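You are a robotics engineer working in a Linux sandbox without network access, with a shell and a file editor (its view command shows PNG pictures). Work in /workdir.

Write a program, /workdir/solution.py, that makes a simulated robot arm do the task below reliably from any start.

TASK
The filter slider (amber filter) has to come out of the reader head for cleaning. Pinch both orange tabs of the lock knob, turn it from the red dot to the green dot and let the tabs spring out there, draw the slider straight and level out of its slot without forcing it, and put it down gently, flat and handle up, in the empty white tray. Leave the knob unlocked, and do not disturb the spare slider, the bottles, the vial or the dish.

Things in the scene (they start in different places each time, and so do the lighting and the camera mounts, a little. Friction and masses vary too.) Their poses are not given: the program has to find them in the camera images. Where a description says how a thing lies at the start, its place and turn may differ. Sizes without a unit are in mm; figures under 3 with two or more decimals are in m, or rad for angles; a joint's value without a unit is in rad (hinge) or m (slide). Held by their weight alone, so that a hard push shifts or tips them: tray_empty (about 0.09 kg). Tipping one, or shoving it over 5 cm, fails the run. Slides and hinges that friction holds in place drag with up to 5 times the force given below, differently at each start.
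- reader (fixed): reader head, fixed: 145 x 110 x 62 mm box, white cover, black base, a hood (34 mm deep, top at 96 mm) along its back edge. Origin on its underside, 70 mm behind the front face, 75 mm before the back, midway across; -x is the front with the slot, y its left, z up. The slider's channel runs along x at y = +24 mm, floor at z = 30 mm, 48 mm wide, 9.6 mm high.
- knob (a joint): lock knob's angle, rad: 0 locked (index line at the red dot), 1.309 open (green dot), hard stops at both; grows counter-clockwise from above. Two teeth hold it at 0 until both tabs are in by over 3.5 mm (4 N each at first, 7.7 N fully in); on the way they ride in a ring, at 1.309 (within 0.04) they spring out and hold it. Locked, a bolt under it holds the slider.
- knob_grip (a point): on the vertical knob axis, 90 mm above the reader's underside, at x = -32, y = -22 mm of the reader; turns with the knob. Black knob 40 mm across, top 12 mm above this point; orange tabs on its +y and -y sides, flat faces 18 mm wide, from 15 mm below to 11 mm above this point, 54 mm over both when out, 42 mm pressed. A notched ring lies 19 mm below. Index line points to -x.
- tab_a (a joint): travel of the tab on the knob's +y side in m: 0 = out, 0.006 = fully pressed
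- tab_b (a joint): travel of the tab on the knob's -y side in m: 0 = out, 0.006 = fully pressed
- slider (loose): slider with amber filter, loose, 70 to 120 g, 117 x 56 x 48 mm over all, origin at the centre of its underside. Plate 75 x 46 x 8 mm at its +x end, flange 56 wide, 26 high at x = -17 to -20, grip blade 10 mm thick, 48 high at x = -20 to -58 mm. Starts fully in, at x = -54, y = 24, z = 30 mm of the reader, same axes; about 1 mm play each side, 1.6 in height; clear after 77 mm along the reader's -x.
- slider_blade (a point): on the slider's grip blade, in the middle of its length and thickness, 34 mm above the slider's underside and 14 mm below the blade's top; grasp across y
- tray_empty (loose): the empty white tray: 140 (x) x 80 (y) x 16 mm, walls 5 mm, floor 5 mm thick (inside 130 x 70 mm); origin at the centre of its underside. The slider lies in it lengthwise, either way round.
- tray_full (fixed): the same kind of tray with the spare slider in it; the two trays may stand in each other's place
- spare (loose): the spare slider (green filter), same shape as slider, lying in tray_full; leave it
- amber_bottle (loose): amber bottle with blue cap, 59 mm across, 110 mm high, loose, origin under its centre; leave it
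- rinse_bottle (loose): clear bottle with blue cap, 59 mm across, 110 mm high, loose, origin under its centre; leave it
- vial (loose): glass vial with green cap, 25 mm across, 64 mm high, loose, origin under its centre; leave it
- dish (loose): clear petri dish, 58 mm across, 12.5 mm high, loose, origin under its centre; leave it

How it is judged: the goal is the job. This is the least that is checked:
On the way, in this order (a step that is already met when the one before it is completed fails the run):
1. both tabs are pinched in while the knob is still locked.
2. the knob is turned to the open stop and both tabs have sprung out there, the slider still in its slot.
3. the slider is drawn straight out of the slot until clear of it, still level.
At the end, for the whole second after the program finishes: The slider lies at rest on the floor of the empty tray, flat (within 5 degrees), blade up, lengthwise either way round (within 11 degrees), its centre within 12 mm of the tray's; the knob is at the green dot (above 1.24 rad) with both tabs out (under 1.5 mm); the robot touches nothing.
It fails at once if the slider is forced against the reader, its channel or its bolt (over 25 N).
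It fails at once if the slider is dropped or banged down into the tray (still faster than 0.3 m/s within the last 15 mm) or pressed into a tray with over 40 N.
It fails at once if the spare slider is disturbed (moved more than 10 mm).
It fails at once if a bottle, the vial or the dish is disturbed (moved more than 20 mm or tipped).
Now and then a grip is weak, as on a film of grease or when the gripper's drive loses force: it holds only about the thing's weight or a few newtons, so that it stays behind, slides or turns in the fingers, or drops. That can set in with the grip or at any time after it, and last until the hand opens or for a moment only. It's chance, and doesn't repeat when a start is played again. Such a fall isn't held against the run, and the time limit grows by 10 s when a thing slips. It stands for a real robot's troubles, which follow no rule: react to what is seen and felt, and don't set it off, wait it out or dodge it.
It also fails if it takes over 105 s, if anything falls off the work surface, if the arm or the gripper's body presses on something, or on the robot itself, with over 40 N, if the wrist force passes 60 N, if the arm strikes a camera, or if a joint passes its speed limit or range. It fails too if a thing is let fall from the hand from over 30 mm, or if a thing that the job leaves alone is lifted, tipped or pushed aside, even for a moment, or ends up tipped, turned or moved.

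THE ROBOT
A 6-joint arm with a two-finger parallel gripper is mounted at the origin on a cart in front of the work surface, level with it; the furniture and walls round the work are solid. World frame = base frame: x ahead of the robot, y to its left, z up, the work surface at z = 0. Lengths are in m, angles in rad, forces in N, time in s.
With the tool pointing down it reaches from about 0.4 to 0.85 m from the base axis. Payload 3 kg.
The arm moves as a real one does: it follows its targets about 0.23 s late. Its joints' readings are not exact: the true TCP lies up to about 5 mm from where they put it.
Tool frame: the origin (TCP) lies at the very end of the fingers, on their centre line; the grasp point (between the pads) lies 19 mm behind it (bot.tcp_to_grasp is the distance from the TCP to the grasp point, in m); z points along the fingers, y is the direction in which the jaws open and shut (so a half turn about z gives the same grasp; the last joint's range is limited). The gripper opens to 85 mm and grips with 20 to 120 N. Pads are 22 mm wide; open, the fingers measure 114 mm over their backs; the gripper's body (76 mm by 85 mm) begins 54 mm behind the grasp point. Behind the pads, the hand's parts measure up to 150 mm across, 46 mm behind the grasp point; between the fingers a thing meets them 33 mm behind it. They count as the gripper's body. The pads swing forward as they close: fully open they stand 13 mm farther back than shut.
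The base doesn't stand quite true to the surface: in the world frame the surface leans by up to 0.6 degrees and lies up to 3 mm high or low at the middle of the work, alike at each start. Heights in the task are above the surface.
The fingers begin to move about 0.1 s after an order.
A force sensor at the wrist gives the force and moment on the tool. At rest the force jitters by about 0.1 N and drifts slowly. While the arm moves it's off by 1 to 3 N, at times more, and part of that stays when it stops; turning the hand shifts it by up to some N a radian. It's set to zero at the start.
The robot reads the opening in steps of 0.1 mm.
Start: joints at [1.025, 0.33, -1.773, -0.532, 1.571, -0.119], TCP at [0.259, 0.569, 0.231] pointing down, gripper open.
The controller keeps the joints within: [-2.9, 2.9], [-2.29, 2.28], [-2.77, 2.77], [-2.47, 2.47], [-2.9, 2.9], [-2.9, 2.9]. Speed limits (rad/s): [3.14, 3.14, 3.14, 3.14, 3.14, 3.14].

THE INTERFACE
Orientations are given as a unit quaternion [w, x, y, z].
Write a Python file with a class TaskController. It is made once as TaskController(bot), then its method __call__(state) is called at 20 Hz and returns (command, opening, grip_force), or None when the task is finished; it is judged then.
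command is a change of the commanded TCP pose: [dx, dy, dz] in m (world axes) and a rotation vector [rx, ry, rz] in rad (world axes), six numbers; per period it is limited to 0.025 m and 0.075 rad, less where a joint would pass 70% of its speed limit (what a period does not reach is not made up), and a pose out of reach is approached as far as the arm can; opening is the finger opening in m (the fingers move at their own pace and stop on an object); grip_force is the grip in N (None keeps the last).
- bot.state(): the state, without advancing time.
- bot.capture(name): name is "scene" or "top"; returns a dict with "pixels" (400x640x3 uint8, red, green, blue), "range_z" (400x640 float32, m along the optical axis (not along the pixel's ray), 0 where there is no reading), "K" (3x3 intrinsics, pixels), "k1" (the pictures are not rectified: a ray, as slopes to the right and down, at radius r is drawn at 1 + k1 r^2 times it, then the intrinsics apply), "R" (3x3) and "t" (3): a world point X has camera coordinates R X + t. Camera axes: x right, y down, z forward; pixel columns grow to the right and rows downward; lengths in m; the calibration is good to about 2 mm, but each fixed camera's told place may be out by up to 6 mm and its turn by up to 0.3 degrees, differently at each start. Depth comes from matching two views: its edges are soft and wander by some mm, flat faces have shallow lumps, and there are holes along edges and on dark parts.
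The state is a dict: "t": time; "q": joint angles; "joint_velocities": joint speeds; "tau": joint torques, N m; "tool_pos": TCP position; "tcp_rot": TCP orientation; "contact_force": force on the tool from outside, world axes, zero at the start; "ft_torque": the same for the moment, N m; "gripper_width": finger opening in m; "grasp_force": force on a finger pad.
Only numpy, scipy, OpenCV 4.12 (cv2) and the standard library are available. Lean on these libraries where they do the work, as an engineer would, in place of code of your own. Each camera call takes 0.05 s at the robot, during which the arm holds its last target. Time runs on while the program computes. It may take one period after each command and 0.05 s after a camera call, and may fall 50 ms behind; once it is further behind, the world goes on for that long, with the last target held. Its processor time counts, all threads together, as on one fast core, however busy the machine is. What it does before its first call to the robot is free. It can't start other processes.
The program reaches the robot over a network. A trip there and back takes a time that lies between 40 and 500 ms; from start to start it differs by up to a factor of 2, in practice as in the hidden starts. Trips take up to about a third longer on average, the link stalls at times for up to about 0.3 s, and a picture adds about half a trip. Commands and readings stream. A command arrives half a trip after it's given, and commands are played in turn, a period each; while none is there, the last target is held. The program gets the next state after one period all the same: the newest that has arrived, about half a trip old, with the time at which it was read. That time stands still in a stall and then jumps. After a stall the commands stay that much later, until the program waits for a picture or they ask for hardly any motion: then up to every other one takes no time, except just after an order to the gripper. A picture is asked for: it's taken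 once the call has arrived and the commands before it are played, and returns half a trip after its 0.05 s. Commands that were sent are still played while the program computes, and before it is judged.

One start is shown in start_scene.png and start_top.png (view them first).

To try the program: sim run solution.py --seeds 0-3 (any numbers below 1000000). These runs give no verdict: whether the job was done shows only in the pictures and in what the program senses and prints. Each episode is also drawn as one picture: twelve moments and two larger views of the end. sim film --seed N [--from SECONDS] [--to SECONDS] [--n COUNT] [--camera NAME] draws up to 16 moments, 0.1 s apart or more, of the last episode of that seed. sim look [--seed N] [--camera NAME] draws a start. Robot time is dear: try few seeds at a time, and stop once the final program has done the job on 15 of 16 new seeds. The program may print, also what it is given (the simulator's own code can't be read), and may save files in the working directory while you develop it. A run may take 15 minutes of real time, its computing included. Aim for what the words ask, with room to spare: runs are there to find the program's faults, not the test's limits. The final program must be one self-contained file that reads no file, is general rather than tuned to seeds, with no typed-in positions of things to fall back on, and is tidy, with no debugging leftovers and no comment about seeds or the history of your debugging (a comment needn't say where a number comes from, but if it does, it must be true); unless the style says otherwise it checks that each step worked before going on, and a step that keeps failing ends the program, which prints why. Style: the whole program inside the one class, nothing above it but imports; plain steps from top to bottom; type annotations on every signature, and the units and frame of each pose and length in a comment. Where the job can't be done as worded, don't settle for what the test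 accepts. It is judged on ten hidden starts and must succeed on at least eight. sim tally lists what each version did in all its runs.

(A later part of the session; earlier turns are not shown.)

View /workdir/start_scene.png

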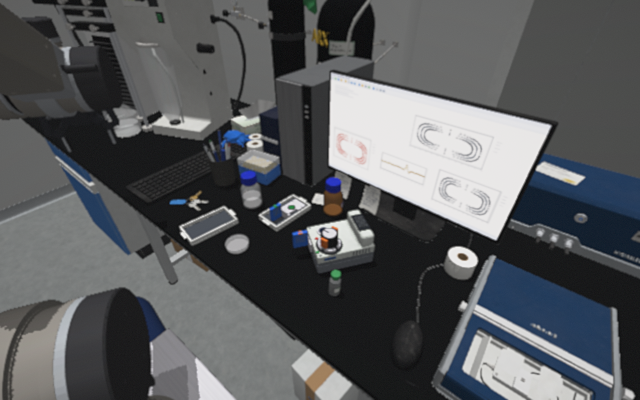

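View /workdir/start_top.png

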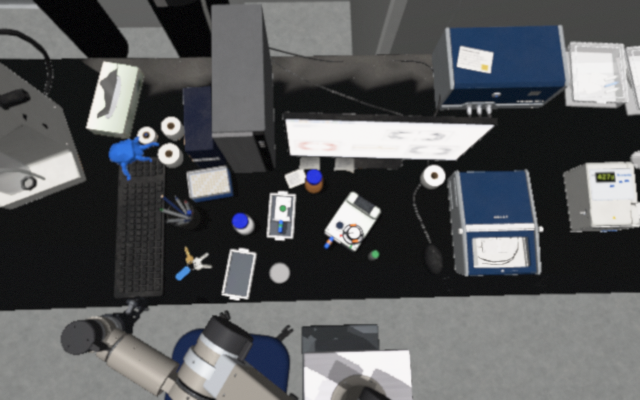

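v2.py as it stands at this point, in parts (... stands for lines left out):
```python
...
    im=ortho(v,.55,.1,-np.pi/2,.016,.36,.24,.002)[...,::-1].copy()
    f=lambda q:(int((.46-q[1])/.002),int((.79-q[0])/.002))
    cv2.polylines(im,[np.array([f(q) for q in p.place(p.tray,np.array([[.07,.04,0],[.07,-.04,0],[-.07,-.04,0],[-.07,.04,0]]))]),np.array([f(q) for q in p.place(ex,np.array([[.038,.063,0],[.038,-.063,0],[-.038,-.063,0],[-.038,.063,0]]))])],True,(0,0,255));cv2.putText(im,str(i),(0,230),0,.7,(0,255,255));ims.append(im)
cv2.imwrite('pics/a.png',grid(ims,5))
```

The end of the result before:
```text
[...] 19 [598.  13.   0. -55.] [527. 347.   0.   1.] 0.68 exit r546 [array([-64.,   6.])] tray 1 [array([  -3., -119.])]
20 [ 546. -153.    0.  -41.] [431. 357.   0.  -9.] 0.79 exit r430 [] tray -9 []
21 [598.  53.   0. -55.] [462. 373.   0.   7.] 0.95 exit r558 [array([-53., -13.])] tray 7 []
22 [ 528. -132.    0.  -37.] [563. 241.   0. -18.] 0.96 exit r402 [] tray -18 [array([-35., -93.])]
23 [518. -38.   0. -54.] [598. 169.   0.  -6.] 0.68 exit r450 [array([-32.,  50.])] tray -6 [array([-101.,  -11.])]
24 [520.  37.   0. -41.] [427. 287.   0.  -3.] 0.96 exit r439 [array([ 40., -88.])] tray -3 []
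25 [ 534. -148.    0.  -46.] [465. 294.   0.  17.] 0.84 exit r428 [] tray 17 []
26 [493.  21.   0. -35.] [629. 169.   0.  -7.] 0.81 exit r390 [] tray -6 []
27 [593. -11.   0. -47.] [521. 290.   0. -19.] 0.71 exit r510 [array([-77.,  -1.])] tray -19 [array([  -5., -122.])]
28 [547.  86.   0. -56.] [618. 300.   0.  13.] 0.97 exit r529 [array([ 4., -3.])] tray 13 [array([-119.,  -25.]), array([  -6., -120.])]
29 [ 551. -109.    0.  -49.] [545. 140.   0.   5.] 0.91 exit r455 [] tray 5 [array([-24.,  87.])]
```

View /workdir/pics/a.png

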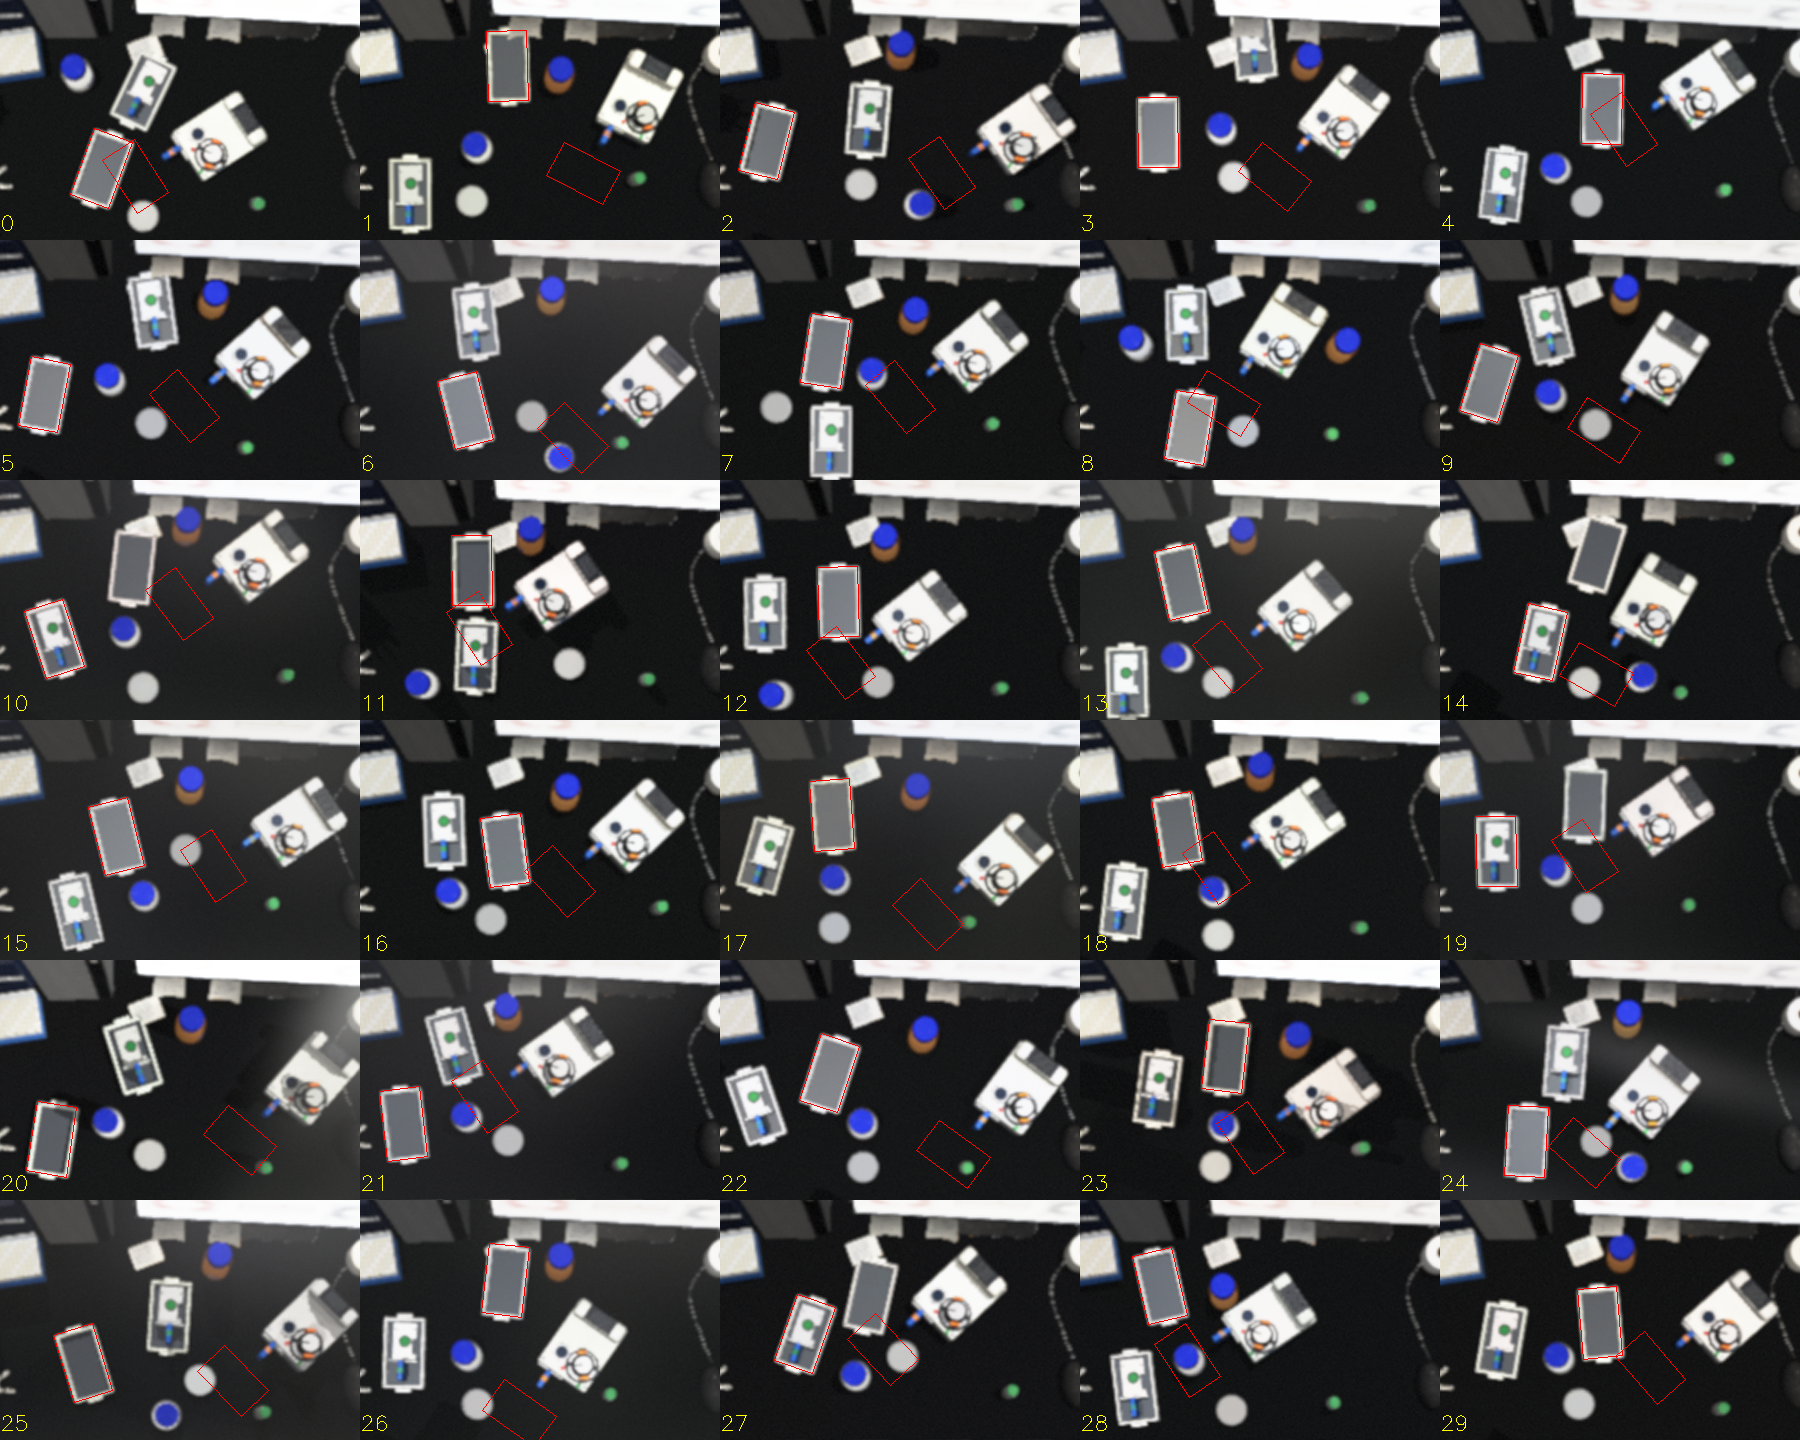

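```bash
cd /workdir; cat > ed.py <<'E'
s=open('solution.py').read()
def r(a,b):
    global s
    assert s.count(a)==1,a
    s=s.replace(a,b)
def between(a,b,new):
    global s
    i=s.index(a);j=s.index(b,i);s=s[:i]+new+s[j:]
r("0.085, 0.066, 0.028","0.085, 0.066, 0.026")
r("    TRAVEL_Z, OVER_KNOB_Z = 0.19, 0.125\n",'''    TRAVEL_Z, OVER_KNOB_Z = 0.19, 0.125
    HAND_BOXES = np.array([  # the hand when shut on the blade: (x0, x1, y0, y1, bottom), mm from the TCP
        (-11, 11, -14, 14, 0), (-14, 14, -24, 24, 32), (-20, 20, -20, 20, 38), (-14, 14, -37, 37, 44),
        (-14, 14, -44, 44, 54), (-14, 14, -50, 50, 64), (-14, 14, -58, 58, 72), (-14, 14, -66, 66, 80),
        (-38, 38, -43, 43, 73)])
''')
between("    GRIP = np.array","    LOOSE_GRIP",'''    DEEP_GRIP = np.array([-0.0345, 0.0, 0.012])  # m, slider frame: the TCP, with the whole pads on the blade
    HIGH_GRIP = np.array([-0.0345, 0.0, 0.029])  # m, slider frame: the TCP, where a bottle stands close
''')
r("    FILTER_RADIUS, PLATE_LENGTH, SLOT_HEADROOM, FULL_DRAW = 0.011, 0.075, 0.0016, 0.084  # m\n",'''    SLIDER_BOXES = np.array([  # plate, flange, blade: (x0, x1, y0, y1, bottom), mm, slider frame
        (-17, 58.5, -23, 23, 0), (-20, -17, -28, 28, 0), (-58.5, -20, -5, 5, 0)])
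    FILTER_RADIUS, BLADE_HEIGHT, PLATE_LENGTH, SLOT_HEADROOM = 0.011, 0.048, 0.075, 0.0016  # m
    DRAWS = (0.084, 0.081, 0.0785)  # m, lengths of pull that clear the slot, the roomiest first
''')
r("        self.tall_points = np.zeros((0, 3))  # m, bench frame: what the hand's body could meet\n",
"""        self.obstacles = np.zeros((0, 4))  # upright cylinders (x, y, top, radius), m, bench frame
        self.slot_grip, self.full_draw = self.DEEP_GRIP, self.DRAWS[0]  # m, slider frame; m
""")
r("        self.survey()\n","        self.survey()\n        self.plan_pull()\n")
r("self.TRAY_LOOK, np.pi)\n        if likeness < 0.6","self.TRAY_LOOK, np.pi, accept=self.tray_is_empty)\n        if likeness < 0.5")
between('        points = self.cloud(views["top"])','\n        # Make the cam','        self.obstacles = self.find_obstacles(views["top"])\n')
r("self.tall_points += shift","self.obstacles[:, :3] += shift")
r("    def shift_survey",'''    def tray_is_empty(self, view: dict, tray: np.ndarray) -> bool:
        """Whether neither a blue blade nor a green filter shows along the middle of the tray at pose `tray`."""
        x, y = np.mgrid[-0.055:0.055:0.002, -0.012:0.013:0.002]  # m, tray frame
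        colours = self.colours_at(view, self.place(tray, np.dstack([x, y, np.full(x.shape, 0.035)])))
        return bool(np.mean(self.is_blue(colours) | self.is_green(colours)) < 0.03)

    def find_obstacles(self, view: dict) -> np.ndarray:
        """The bottles and the vial, by their caps, and the spare's blade, as for `self.obstacles`."""
        def blobs(z: float, is_coloured: Callable[[np.ndarray], np.ndarray]) -> list[np.ndarray]:
            """The points (x, y in m, bench frame) of each coloured patch, were it at height `z` (m)."""
            x, y = np.mgrid[0.25:0.85:cell, -0.45:0.55:cell]
            labels, count = ndimage.label(is_coloured(self.colours_at(view, np.dstack([x, y, np.full(x.shape, z)]))))
            return [np.c_[x[labels == label], y[labels == label]] for label in range(1, count + 1)]

        cell = 0.002  # m
        cap_area, speck_area = 1.2e-3, 2.5e-4  # m^2
        found = []
        for blob in blobs(0.100, self.is_blue):
            if len(blob) * cell ** 2 > cap_area:
                found += [(*blob.mean(axis=0), 0.110, 0.0225), (*blob.mean(axis=0), 0.085, 0.0295)]
        for blob in blobs(0.060, self.is_green):
            middle = np.r_[blob.mean(axis=0), 0.0]
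            if len(blob) * cell ** 2 > speck_area and self.cover(view, middle[None] + [0, 0, 0.060])[0] > -0.03:
                found.append((*middle[:2], 0.064, 0.0125))
        for blob in blobs(0.045, self.is_blue):
            x, y, _ = self.local(self.compose(self.reader, self.SLOT), np.r_[blob.mean(axis=0), 0.0])
            own_blade = -0.075 < x < 0.0 and abs(y) < 0.015
            if len(blob) * cell ** 2 <= cap_area and not own_blade:
                found += [(*point, 0.053, 0.0) for point in blob]
        return np.reshape(found, (-1, 4))

    def plan_pull(self) -> None:
        """Choose the deepest grip and the longest pull that stay well clear of all that stands about."""
        def room(option: tuple[np.ndarray, float]) -> float:
            grip, draw = option
            self.hold = np.r_[grip, 0.0]
            return min(self.pull_clearance(draw), self.clearance(self.pose_over_tray()), 0.008)

        options = [(grip, draw) for grip in (self.DEEP_GRIP, self.HIGH_GRIP) for draw in self.DRAWS]
        self.slot_grip, self.full_draw = best = max(options, key=room)
        if room(best) < -0.004:  # m; a smaller overlap is within the error of the pictures and the outlines
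            raise RuntimeError("something stands in the slider's way and would be pushed aside")

    def pull_clearance(self, draw: float) -> float:
        """The least gap (m) to an obstacle while the slider is drawn by `draw` (m)."""
        return min(self.clearance(self.hand_for(self.compose(self.reader, self.SLOT - [drawn, 0.0, 0.0])))
                   for drawn in np.linspace(0.0, draw, 15))

    def shift_survey''')
r("np.r_[self.GRIP if in_slot","np.r_[self.slot_grip if in_slot")
between("        if not self.wrist_allows(self.hand_for","        held = yield from self.close_on_blade()",'''        if abs(self.hand_for(slider)[3] - self.bearing(slider)) > 2.2:  # rad; too near the last joint's limit
            self.hold[3] = np.pi
        grip = self.hand_for(slider)
        if not in_slot and self.gap(grip, self.HAND_BOXES) < 0.0:
            raise RuntimeError("there is no room for the hand where the slider lies")
        yield from self.move(self.at_height(grip, self.target[2]), 0.25, seconds=0.7, opening=self.ROUND_BLADE)
        yield from self.wait(0.3)
        yield from self.move(grip + [0, 0, 0.018, 0])
        yield from self.move(grip, speed=0.025)
''')
r("self.SLOT[2] + self.GRIP[2]","self.SLOT[2] + self.hold[2]")
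r("self.FULL_DRAW","self.full_draw")
r("abs(behind) > 0.004","abs(behind) > 0.003")
r("                self.hold[0] -= behind\n","""                self.hold[0] -= behind
                if self.pull_clearance(self.full_draw) < 0.0 and slot_holds_it():
                    return False
""")
r('''        def can_grip_anew() -> bool:
            return self.grip_is_weak() and self.drawn(self.hand_pose()) < self.PLATE_LENGTH - 0.013
''','''        def slot_holds_it() -> bool:
            return self.drawn(self.hand_pose()) < self.PLATE_LENGTH - 0.013

        def can_grip_anew() -> bool:
            return self.grip_is_weak() and slot_holds_it()
''')
r("        yield from self.move(self.at_height(self.target, carry_z), speed=0.1, unless=self.hand_is_empty)\n",
"""        yield from self.move(self.target + [0, 0, 0.04, 0], speed=0.04, unless=self.hand_is_empty)
        yield from self.move(self.at_height(self.target, carry_z), unless=self.hand_is_empty)
""")
between("            touch = yield from self.lower_slider","    def lower_slider",'''            away = yield from self.lower_slider(self.TRAY_FLOOR, mind_tip=attempt == 0)
            if away is None:
                return
            print("The slider touches above the tray's floor; moving over.")
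            yield from self.move(self.target + [0, 0, 0.004, 0])
            yield from self.wait(0.2)
            yield from self.move(self.hand_for(self.compose(self.held_pose(), 0.005 * away)), seconds=0.5)
        raise RuntimeError("the slider does not go down into the tray")

    def pose_over_tray(self) -> np.ndarray:
        """The hand's pose for the slider on the tray's floor, the way round that twists the wrist less."""
        def twist(hand: np.ndarray) -> float:
            return abs(hand[3] - self.bearing(hand))

        return min((self.hand_for(self.tray + [*self.TRAY_TRIM, self.TRAY_FLOOR, turn]) for turn in (0.0, np.pi)),
                   key=twist)

''')
r("goal + [0, 0, 0.055, 0]","goal + [0, 0, 0.05, 0]")
r("np.array([-0.0025, 0.0, 0.0])  # m, bench frame: offsets the arm's measured mean miss at the tray","(-0.0025, 0.0)  # x, y in m, bench frame: cancels the arm's measured mean miss at the tray")
r('''Returns where the slider touches (x, y in m, slider frame) if it has
        stopped well above `floor` (m, bench frame), else None.''','''If it has stopped well above `floor` (m, bench frame), returns the
        direction away from what it touches (slider frame), else None.''')
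between("            tip_too_early = mind_tip","            self.target = lowered_to(",'''            on_heel = (load > 4.0 and heel_load > 2.5) or load > 14.0
            tip_too_early = mind_tip and load > 3.0 and height - self.sag > 0.006
            if on_heel or tip_too_early:
                self.target[2] = resting_z + height
                if height < 0.006:
                    return None
                if abs(touch[1]) > 0.015 and abs(touch[0]) < 0.040:
                    return np.array([0.0, -np.sign(touch[1]), 0.0])
                return np.array([1.0 if on_heel or touch[0] < 0.0 else -1.0, 0.0, 0.0])
''')
r('''        """The middle of the pads (m, slider frame), about which the slider turns when it slips."""
        return self.hold[:3] + [0.0, 0.0, self.bot.tcp_to_grasp]''','''        """The middle of the pads' hold (m, slider frame), about which the slider turns when it slips."""
        return np.r_[self.hold[:2], (self.hold[2] + self.BLADE_HEIGHT) / 2]''')
r("[[x, 0.0, 0.048] for","[[x, 0.0, self.BLADE_HEIGHT] for")
r('''self.SLIDER_LOOK, 2 * np.pi)
        if likeness < 0.55 or not self.is_amber(self.colours_at(view, self.place(slider, self.FILTER[None])))[0]:''','''self.SLIDER_LOOK, 2 * np.pi, accept=self.has_amber_filter)
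        if likeness < 0.55:''')
r("    def lies_in_tray",'''    def has_amber_filter(self, view: dict, slider: np.ndarray) -> bool:
        return bool(self.is_amber(self.colours_at(view, self.place(slider, self.FILTER[None])))[0])

    def lies_in_tray''')
between("    def wrist_allows","    def compose",'''    def clearance(self, hand: np.ndarray) -> float:
        """The least gap (m) from the hand at pose `hand`, and the slider in it, to an obstacle."""
        return min(self.gap(hand, self.HAND_BOXES), self.gap(self.held_pose(hand), self.SLIDER_BOXES))

    def gap(self, pose: np.ndarray, boxes: np.ndarray) -> float:
        """The least level gap (m) from `boxes` (mm, frame of `pose`) to obstacles that reach up to them."""
        x0, x1, y0, y1, bottom = boxes.T[..., None] / 1000
        x, y, top = self.local(pose, self.obstacles[:, :3]).T
        gaps = np.hypot(x - x.clip(x0, x1), y - y.clip(y0, y1)) - self.obstacles[:, 3]
        return float(gaps.min(where=top > bottom, initial=np.inf))

''')
r('''    def held_pose(self) -> np.ndarray:
        """The held slider's pose with the hand at its target."""
        return self.compose(self.target - ''','''    def held_pose(self, hand: np.ndarray) -> np.ndarray:
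        """The held slider's pose with the hand at pose `hand`."""
        return self.compose(hand - ''')
s=s.replace("self.held_pose()","self.held_pose(self.target)")
between("    def find(self","        points, tops, _, mask",'''    def find(self, view: dict, look: tuple, yaw_span: float, near: np.ndarray | None = None,
             accept: Callable[[dict, np.ndarray], bool] | None = None) -> tuple[float, np.ndarray]:
        """Search over `yaw_span` (rad) for a thing on the bench, within the arm's reach or `near` a pose.

        With `accept`, several places are tried and those it refuses are left out. Returns the best
        one's likeness (at most 1; 0 if there is none) and its pose.
        """
''')
between("        plan = self.colours_at(","        yaws, scores =",'''        grid = np.dstack([x, y, np.full(x.shape, points[0, 0, 2])])
        plan = self.colours_at(view, grid) @ channels
        plan[self.cover(view, grid) > self.HIDDEN] = (0.2, 0.0)
        stamp = cv2.resize(np.dstack([tops @ channels, mask]), (size, size), interpolation=cv2.INTER_AREA)
''')
between("        k, row, col = np.unravel","    def refine",'''        scores = np.nan_to_num(scores, posinf=0)
        best = scores.max(axis=0)
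        rows, cols = np.nonzero(best == ndimage.maximum_filter(best, 13))
        guesses = np.c_[x[rows, cols] + middle * cell, y[rows, cols] + middle * cell, np.zeros(len(rows)),
                        yaws[scores[:, rows, cols].argmax(axis=0)]][np.argsort(-best[rows, cols])]
        guesses = [guess for guess in guesses[:4] if accept(view, guess)] if accept else guesses[:1]
        return max((self.refine(view, look, guess) for guess in guesses), key=itemgetter(0), default=(0.0, np.zeros(4)))

''')
r("from typing import Any","from operator import itemgetter\nfrom typing import Any")
r("        points, tops, walls = (layer[::2","        mask &= self.cover(view, self.place(guess, layers[0])) < self.HIDDEN\n        points, tops, walls = (layer[::2")
r("    TRIES = 4\n","    TRIES = 4\n    HIDDEN = 0.06  # m: a point counts as hidden if a camera sees something this far in front of it\n")
between("    @staticmethod\n    def colours_at","    @staticmethod\n    def is_amber",'''    @staticmethod
    def project(view: dict, points: np.ndarray) -> tuple[np.ndarray, np.ndarray]:
        """Where `points` (m, bench frame) are drawn (rows, columns), and their depths (m)."""
        seen = points @ view["R"].T + view["t"]
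        slopes = seen[..., :2] / seen[..., 2:]
        slopes *= 1 + view["k1"] * np.sum(slopes ** 2, axis=-1, keepdims=True)
        return np.moveaxis(slopes * np.diag(view["K"])[:2] + view["K"][:2, 2], -1, 0)[::-1], seen[..., 2]

    def colours_at(self, view: dict, points: np.ndarray) -> np.ndarray:
        """The colours (RGB, 0 to 1) that the view shows where `points` (m, bench frame) would be drawn."""
        where, _ = self.project(view, points)
        return np.stack([ndimage.map_coordinates(view["pixels"][..., k], where, np.float32, order=1)
                         for k in range(3)], axis=-1) / 255

    def cover(self, view: dict, points: np.ndarray) -> np.ndarray:
        """How far (m) in front of `points` (m, bench frame) the view sees something; 0 without a reading."""
        where, depths = self.project(view, points)
        readings = ndimage.map_coordinates(view["range_z"], where, order=0)
        return np.where(readings > 0, depths - readings, 0.0)

    @staticmethod
    def is_blue(colours: np.ndarray) -> np.ndarray:
        red, green, blue = np.moveaxis(colours, -1, 0)
        return (blue > red + 0.25) & (blue > green + 0.1)

    @staticmethod
    def is_green(colours: np.ndarray) -> np.ndarray:
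        red, green, blue = np.moveaxis(colours, -1, 0)
        return green > np.maximum(red, blue) + 0.11

''')
open('solution.py','w').write(s)
E
python3 ed.py
sim run grab.py --seeds 30-59 > g.txt; python3 - <<'E'
import re,os
for a,b in re.findall(r'seed (\d+): ran.*?(data/g_\d+.pkl)',open('g.txt').read(),re.S): os.rename(b,f'data/s{a}.pkl')
E
cat > v2.py <<'E'
from u import *
from multiprocessing import Pool
from solution import TaskController as T
np.set_printoptions(precision=0,suppress=True,linewidth=200);k=[1e3,1e3,1e3,57.3]
class Bot:
    def __init__(s,d):s.d=d
    def state(s):return s.d['st']
    def capture(s,n):return dict(s.d[n][0])
def one(i):
    p=T(Bot(load(i)));msg=''
    try: p.survey();p.plan_pull()
    except RuntimeError as e: msg=str(e)
    p.hold=np.r_[p.slot_grip,0];v=p.look('top')
    sl=p.compose(p.reader,p.SLOT-[p.full_draw,0,0]);ex=p.hand_for(sl)
    o=p.obstacles
    txt=' '.join(map(str,(i,p.reader*k,p.tray*k,'L%.2f %.2f'%(p.refine(v,p.READER_LOOK,p.reader)[0],p.refine(v,p.TRAY_LOOK,p.tray)[0]),p.slot_grip[2],p.full_draw,'pull %.1f hand %.1f tray %.1f'%(p.pull_clearance(p.full_draw)*1e3,p.gap(ex,p.HAND_BOXES)*1e3,p.clearance(p.pose_over_tray())*1e3),[int((o[:,2]==z).sum()) for z in(.11,.064,.053)],msg)))
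    im=ortho(v,.55,.1,-np.pi/2,.016,.36,.24,.0022)[...,::-1].copy()
    f=lambda q:(round((.46-q[1])/.0022),round((.79-q[0])/.0022))
    box=lambda P,b:np.array([f(q) for q in p.place(P,np.array([[b[0],b[2],0],[b[0],b[3],0],[b[1],b[3],0],[b[1],b[2],0]])/1e3)])
    cv2.polylines(im,[box(p.tray,(-70,70,-40,40))]+[box(sl,b) for b in p.SLIDER_BOXES],True,(0,0,255));cv2.putText(im,str(i),(0,210),0,.7,(0,255,255))
    for c in o: cv2.circle(im,f(c),round(c[3]/.0022),(0,255,255))
    return txt,im
R=Pool(4).map(one,range(60))
for t,_ in R:print(t)
cv2.imwrite('pics/a.png',grid([r[1] for r in R[:30]],6));cv2.imwrite('pics/b.png',grid([r[1] for r in R[30:]],6))
E
OPENBLAS_NUM_THREADS=1 python3 v2.py
```

View /workdir/pics/a.png

View /workdir/pics/b.png

```text
0 [513.  28.   0. -57.] [453. 257.   0. -20.] L0.97 0.94 0.012 0.084 pull 75.5 hand 100.6 tray 60.6 [1, 1, 391] 
1 [588. -89.   0. -28.] [659. 164.   0.   2.] L0.97 0.81 0.012 0.084 pull 56.9 hand 74.7 tray 11.9 [2, 1, 354] 
2 [ 526. -141.    0.  -55.] [508. 366.   0. -14.] L0.97 0.95 0.012 0.084 pull 27.2 hand 28.1 tray 112.0 [2, 1, 361] 
3 [558. -59.   0. -39.] [524. 304.   0.   1.] L0.98 0.96 0.012 0.084 pull 49.0 hand 71.1 tray 44.6 [2, 1, 478] 
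4 [612. -66.   0. -55.] [573. 136.   0.  -1.] L0.98 0.96 0.012 0.084 pull 106.6 hand 110.3 tray 43.6 [1, 1, 542] 
5 [556. -57.   0. -49.] [481. 371.   0. -11.] L0.97 0.97 0.012 0.084 pull 66.6 hand 87.3 tray 70.0 [4, 1, 649] 
6 [ 501. -108.    0.  -45.] [449. 248.   0.  14.] L0.97 0.97 0.012 0.0785 pull 2.4 hand 6.4 tray 61.8 [2, 1, 369] 
7 [570. -51.   0. -50.] [568. 249.   0.  -9.] L0.97 0.96 0.029 0.084 pull 12.8 hand 12.8 tray 17.1 [2, 1, 393] 
8 [598.  57.   0. -33.] [414. 240.   0. -10.] L0.98 0.96 0.012 0.084 pull 85.3 hand 105.5 tray 91.8 [3, 1, 889] 
9 [543.  16.   0. -33.] [503. 362.   0. -18.] L0.96 0.97 0.012 0.084 pull 53.1 hand 53.1 tray 47.3 [2, 1, 348] 
10 [628. -53.   0. -53.] [ 577. -511.    0.   82.] L0.97 0.07 0.012 0.084 pull 38.7 hand 73.4 tray 366.0 [2, 1, 425] 
11 [570.  61.   0. -57.] [609. 236.   0.   1.] L0.97 0.78 0.012 0.084 pull 41.1 hand 61.1 tray 63.8 [2, 1, 457] 
12 [513.  65.   0. -52.] [547. 223.   0.   1.] L0.97 0.97 0.012 0.084 pull 85.6 hand 92.9 tray 61.5 [2, 1, 374] 
13 [532.  16.   0. -49.] [587. 257.   0.  13.] L0.97 0.93 0.012 0.084 pull 44.0 hand 44.0 tray 48.6 [2, 1, 362] 
14 [541.  38.   0. -30.] [645. 147.   0. -18.] L0.97 0.62 0.029 0.084 pull 18.8 hand 24.9 tray 155.3 [1, 1, 721] 
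15 [ 577. -126.    0.  -56.] [557. 227.   0.  14.] L0.97 0.98 0.012 0.084 pull 83.5 hand 87.6 tray 31.6 [2, 1, 364] 
16 [570. -84.   0. -46.] [529. 170.   0.   8.] L0.97 0.96 0.012 0.084 pull 52.2 hand 107.8 tray 31.3 [3, 1, 832] 
17 [ 505. -100.    0.  -46.] [601. 236.   0.   4.] L0.97 0.87 0.012 0.084 pull 23.8 hand 46.8 tray 33.3 [2, 1, 309] 
18 [575.  30.   0. -55.] [571. 266.   0.   9.] L0.98 0.91 0.029 0.0785 pull 3.5 hand 3.5 tray 39.2 [2, 1, 527] 
19 [598.  13.   0. -55.] [624. 171.   0.  -2.] L0.97 0.73 0.012 0.084 pull 14.0 hand 17.9 tray 41.3 [1, 1, 392] 
20 [ 546. -153.    0.  -41.] [431. 357.   0.  -9.] L0.90 0.79 0.012 0.084 pull 38.4 hand 43.8 tray 53.8 [3, 1, 404] 
21 [598.  53.   0. -55.] [462. 373.   0.   7.] L0.95 0.95 0.012 0.0785 pull 9.1 hand 12.4 tray 42.5 [3, 1, 487] 
22 [ 528. -132.    0.  -37.] [563. 241.   0. -18.] L0.98 0.96 0.012 0.0785 pull 8.0 hand 8.0 tray 13.4 [3, 1, 807] 
23 [518. -38.   0. -54.] [598. 169.   0.  -6.] L0.96 0.68 0.029 0.0785 pull 7.0 hand 7.0 tray 43.1 [2, 1, 416] 
24 [520.  37.   0. -41.] [426. 287.   0.  -3.] L0.95 0.96 0.012 0.084 pull 15.6 hand 22.1 tray 64.7 [2, 1, 396] 
25 [ 534. -148.    0.  -46.] [465. 294.   0.  17.] L0.93 0.84 0.012 0.084 pull 47.2 hand 58.1 tray 89.8 [2, 1, 320] 
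26 [493.  21.   0. -35.] [629. 169.   0.  -7.] L0.98 0.81 0.012 0.084 pull 79.5 hand 80.9 tray 49.9 [2, 1, 455] 
27 [593. -11.   0. -47.] [826. 280.   0.   1.] L0.96 0.76 0.012 0.084 pull 26.5 hand 30.5 tray 264.8 [2, 1, 613] 
28 [547.  86.   0. -56.] [618. 300.   0.  13.] L0.96 0.97 0.012 0.084 pull -29.5 hand -29.5 tray 32.0 [2, 1, 390] something stands in the slider's way and would be pushed aside
29 [ 551. -109.    0.  -49.] [545. 140.   0.   5.] L0.97 0.91 0.029 0.084 pull 110.1 hand 128.3 tray 9.6 [2, 1, 435] 
30 [509.  68.   0. -39.] [413. 335.   0.   6.] L0.92 0.86 0.012 0.084 pull 76.9 hand 135.5 tray 63.4 [2, 1, 832] 
31 [625. -64.   0. -42.] [581. 210.   0.  19.] L0.94 0.94 0.012 0.084 pull 47.9 hand 77.3 tray 77.1 [4, 1, 627] 
32 [529.   3.   0. -47.] [514. 334.   0.   2.] L0.98 0.97 0.012 0.084 pull 24.6 hand 24.6 tray 35.5 [2, 1, 518] 
33 [528.  83.   0. -50.] [562. 263.   0. -18.] L0.96 0.92 0.012 0.084 pull 43.1 hand 43.1 tray 91.1 [2, 1, 624] 
34 [573. -44.   0. -37.] [399. 307.   0.   7.] L0.97 0.97 0.012 0.084 pull 51.7 hand 51.7 tray 70.3 [2, 1, 334] 
35 [507.  70.   0. -28.] [390. 269.   0. -14.] L0.97 0.92 0.012 0.084 pull 104.4 hand 147.3 tray 67.4 [2, 1, 343] 
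36 [603.  62.   0. -45.] [511. 219.   0.  -4.] L0.97 0.95 0.012 0.084 pull 91.0 hand 91.0 tray 58.9 [2, 1, 351] 
37 [523.  30.   0. -35.] [514. 371.   0.   8.] L0.98 0.97 0.012 0.084 pull 57.3 hand 75.4 tray 63.9 [2, 1, 372] 
38 [581. -18.   0. -37.] [522. 194.   0. -17.] L0.97 0.94 0.012 0.084 pull 53.5 hand 53.5 tray 70.8 [2, 1, 369] 
39 [547.  15.   0. -48.] [478. 244.   0.   6.] L0.98 0.96 0.012 0.084 pull 61.0 hand 154.8 tray 66.5 [4, 1, 811] 
40 [540. -62.   0. -56.] [478. 314.   0. -16.] L0.98 0.98 0.012 0.084 pull 46.3 hand 46.3 tray 39.4 [2, 1, 360] 
41 [625. -17.   0. -31.] [600. 259.   0.  15.] L0.96 0.87 0.012 0.084 pull 64.1 hand 77.4 tray 50.5 [2, 1, 352] 
42 [501.  28.   0. -35.] [526. 352.   0.  17.] L0.96 0.98 0.012 0.084 pull 39.7 hand 78.2 tray 69.7 [2, 1, 343] 
43 [493. -27.   0. -31.] [456. 261.   0.  16.] L0.98 0.97 0.012 0.084 pull 97.8 hand 173.4 tray 70.6 [2, 1, 724] 
44 [537.   2.   0. -27.] [428. 325.   0.  -3.] L0.92 0.90 0.012 0.084 pull 76.9 hand 97.3 tray 62.1 [2, 1, 431] 
45 [578.  58.   0. -32.] [628. 219.   0.  14.] L0.95 0.73 0.012 0.084 pull 71.1 hand 74.4 tray 24.7 [1, 1, 338] 
46 [624. -68.   0. -38.] [389. 366.   0.   0.] L0.97 0.86 0.012 0.084 pull 30.4 hand 35.7 tray 100.2 [2, 1, 529] 
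47 [500.  16.   0. -54.] [624. 149.   0.  12.] L0.98 0.76 0.012 0.084 pull 72.1 hand 78.9 tray 17.7 [2, 1, 527] 
48 [509. -71.   0. -36.] [440. 320.   0. -17.] L0.96 0.94 0.012 0.084 pull 71.3 hand 95.2 tray 78.6 [2, 1, 324] 
49 [591.  22.   0. -38.] [629. 264.   0.   5.] L0.97 0.91 0.012 0.0785 pull -10.8 hand -9.0 tray 85.3 [2, 1, 461] something stands in the slider's way and would be pushed aside
50 [579. -28.   0. -27.] [588. 140.   0.  -5.] L0.97 0.79 0.012 0.084 pull 125.9 hand 141.5 tray 25.1 [2, 1, 364] 
51 [622. -49.   0. -51.] [636. 153.   0.  12.] L0.98 0.89 0.012 0.084 pull 18.2 hand 22.1 tray 57.4 [3, 1, 635] 
52 [602.   4.   0. -57.] [574. 172.   0.  -1.] L0.95 0.80 0.012 0.084 pull 40.0 hand 82.6 tray 59.5 [2, 1, 550] 
53 [503. -44.   0. -28.] [442. 273.   0.  -8.] L0.96 0.88 0.012 0.084 pull 114.5 hand 148.9 tray 65.9 [2, 1, 327] 
54 [556.  20.   0. -39.] [642. 189.   0.   9.] L0.97 0.81 0.029 0.084 pull 17.6 hand 24.8 tray 28.7 [2, 1, 367] 
55 [ 595. -107.    0.  -50.] [386. 364.   0.   4.] L0.96 0.96 0.012 0.084 pull 59.3 hand 81.4 tray 70.5 [2, 1, 358] 
56 [546.   3.   0. -35.] [526. 332.   0.   4.] L0.94 0.85 0.012 0.084 pull -29.5 hand -29.5 tray 56.1 [4, 1, 429] something stands in the slider's way and would be pushed aside
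57 [530. -87.   0. -47.] [518. 311.   0.  -1.] L0.98 0.94 0.012 0.084 pull 52.5 hand 52.5 tray 51.5 [2, 1, 574] 
58 [ 521. -111.    0.  -51.] [407. 235.   0.  -9.] L0.96 0.86 0.012 0.084 pull 14.1 hand 14.1 tray 91.1 [1, 1, 384] 
59 [ 591. -112.    0.  -46.] [597. 251.   0.   8.] L0.98 0.95 0.012 0.084 pull 79.1 hand 79.1 tray 49.1 [2, 1, 451]
```

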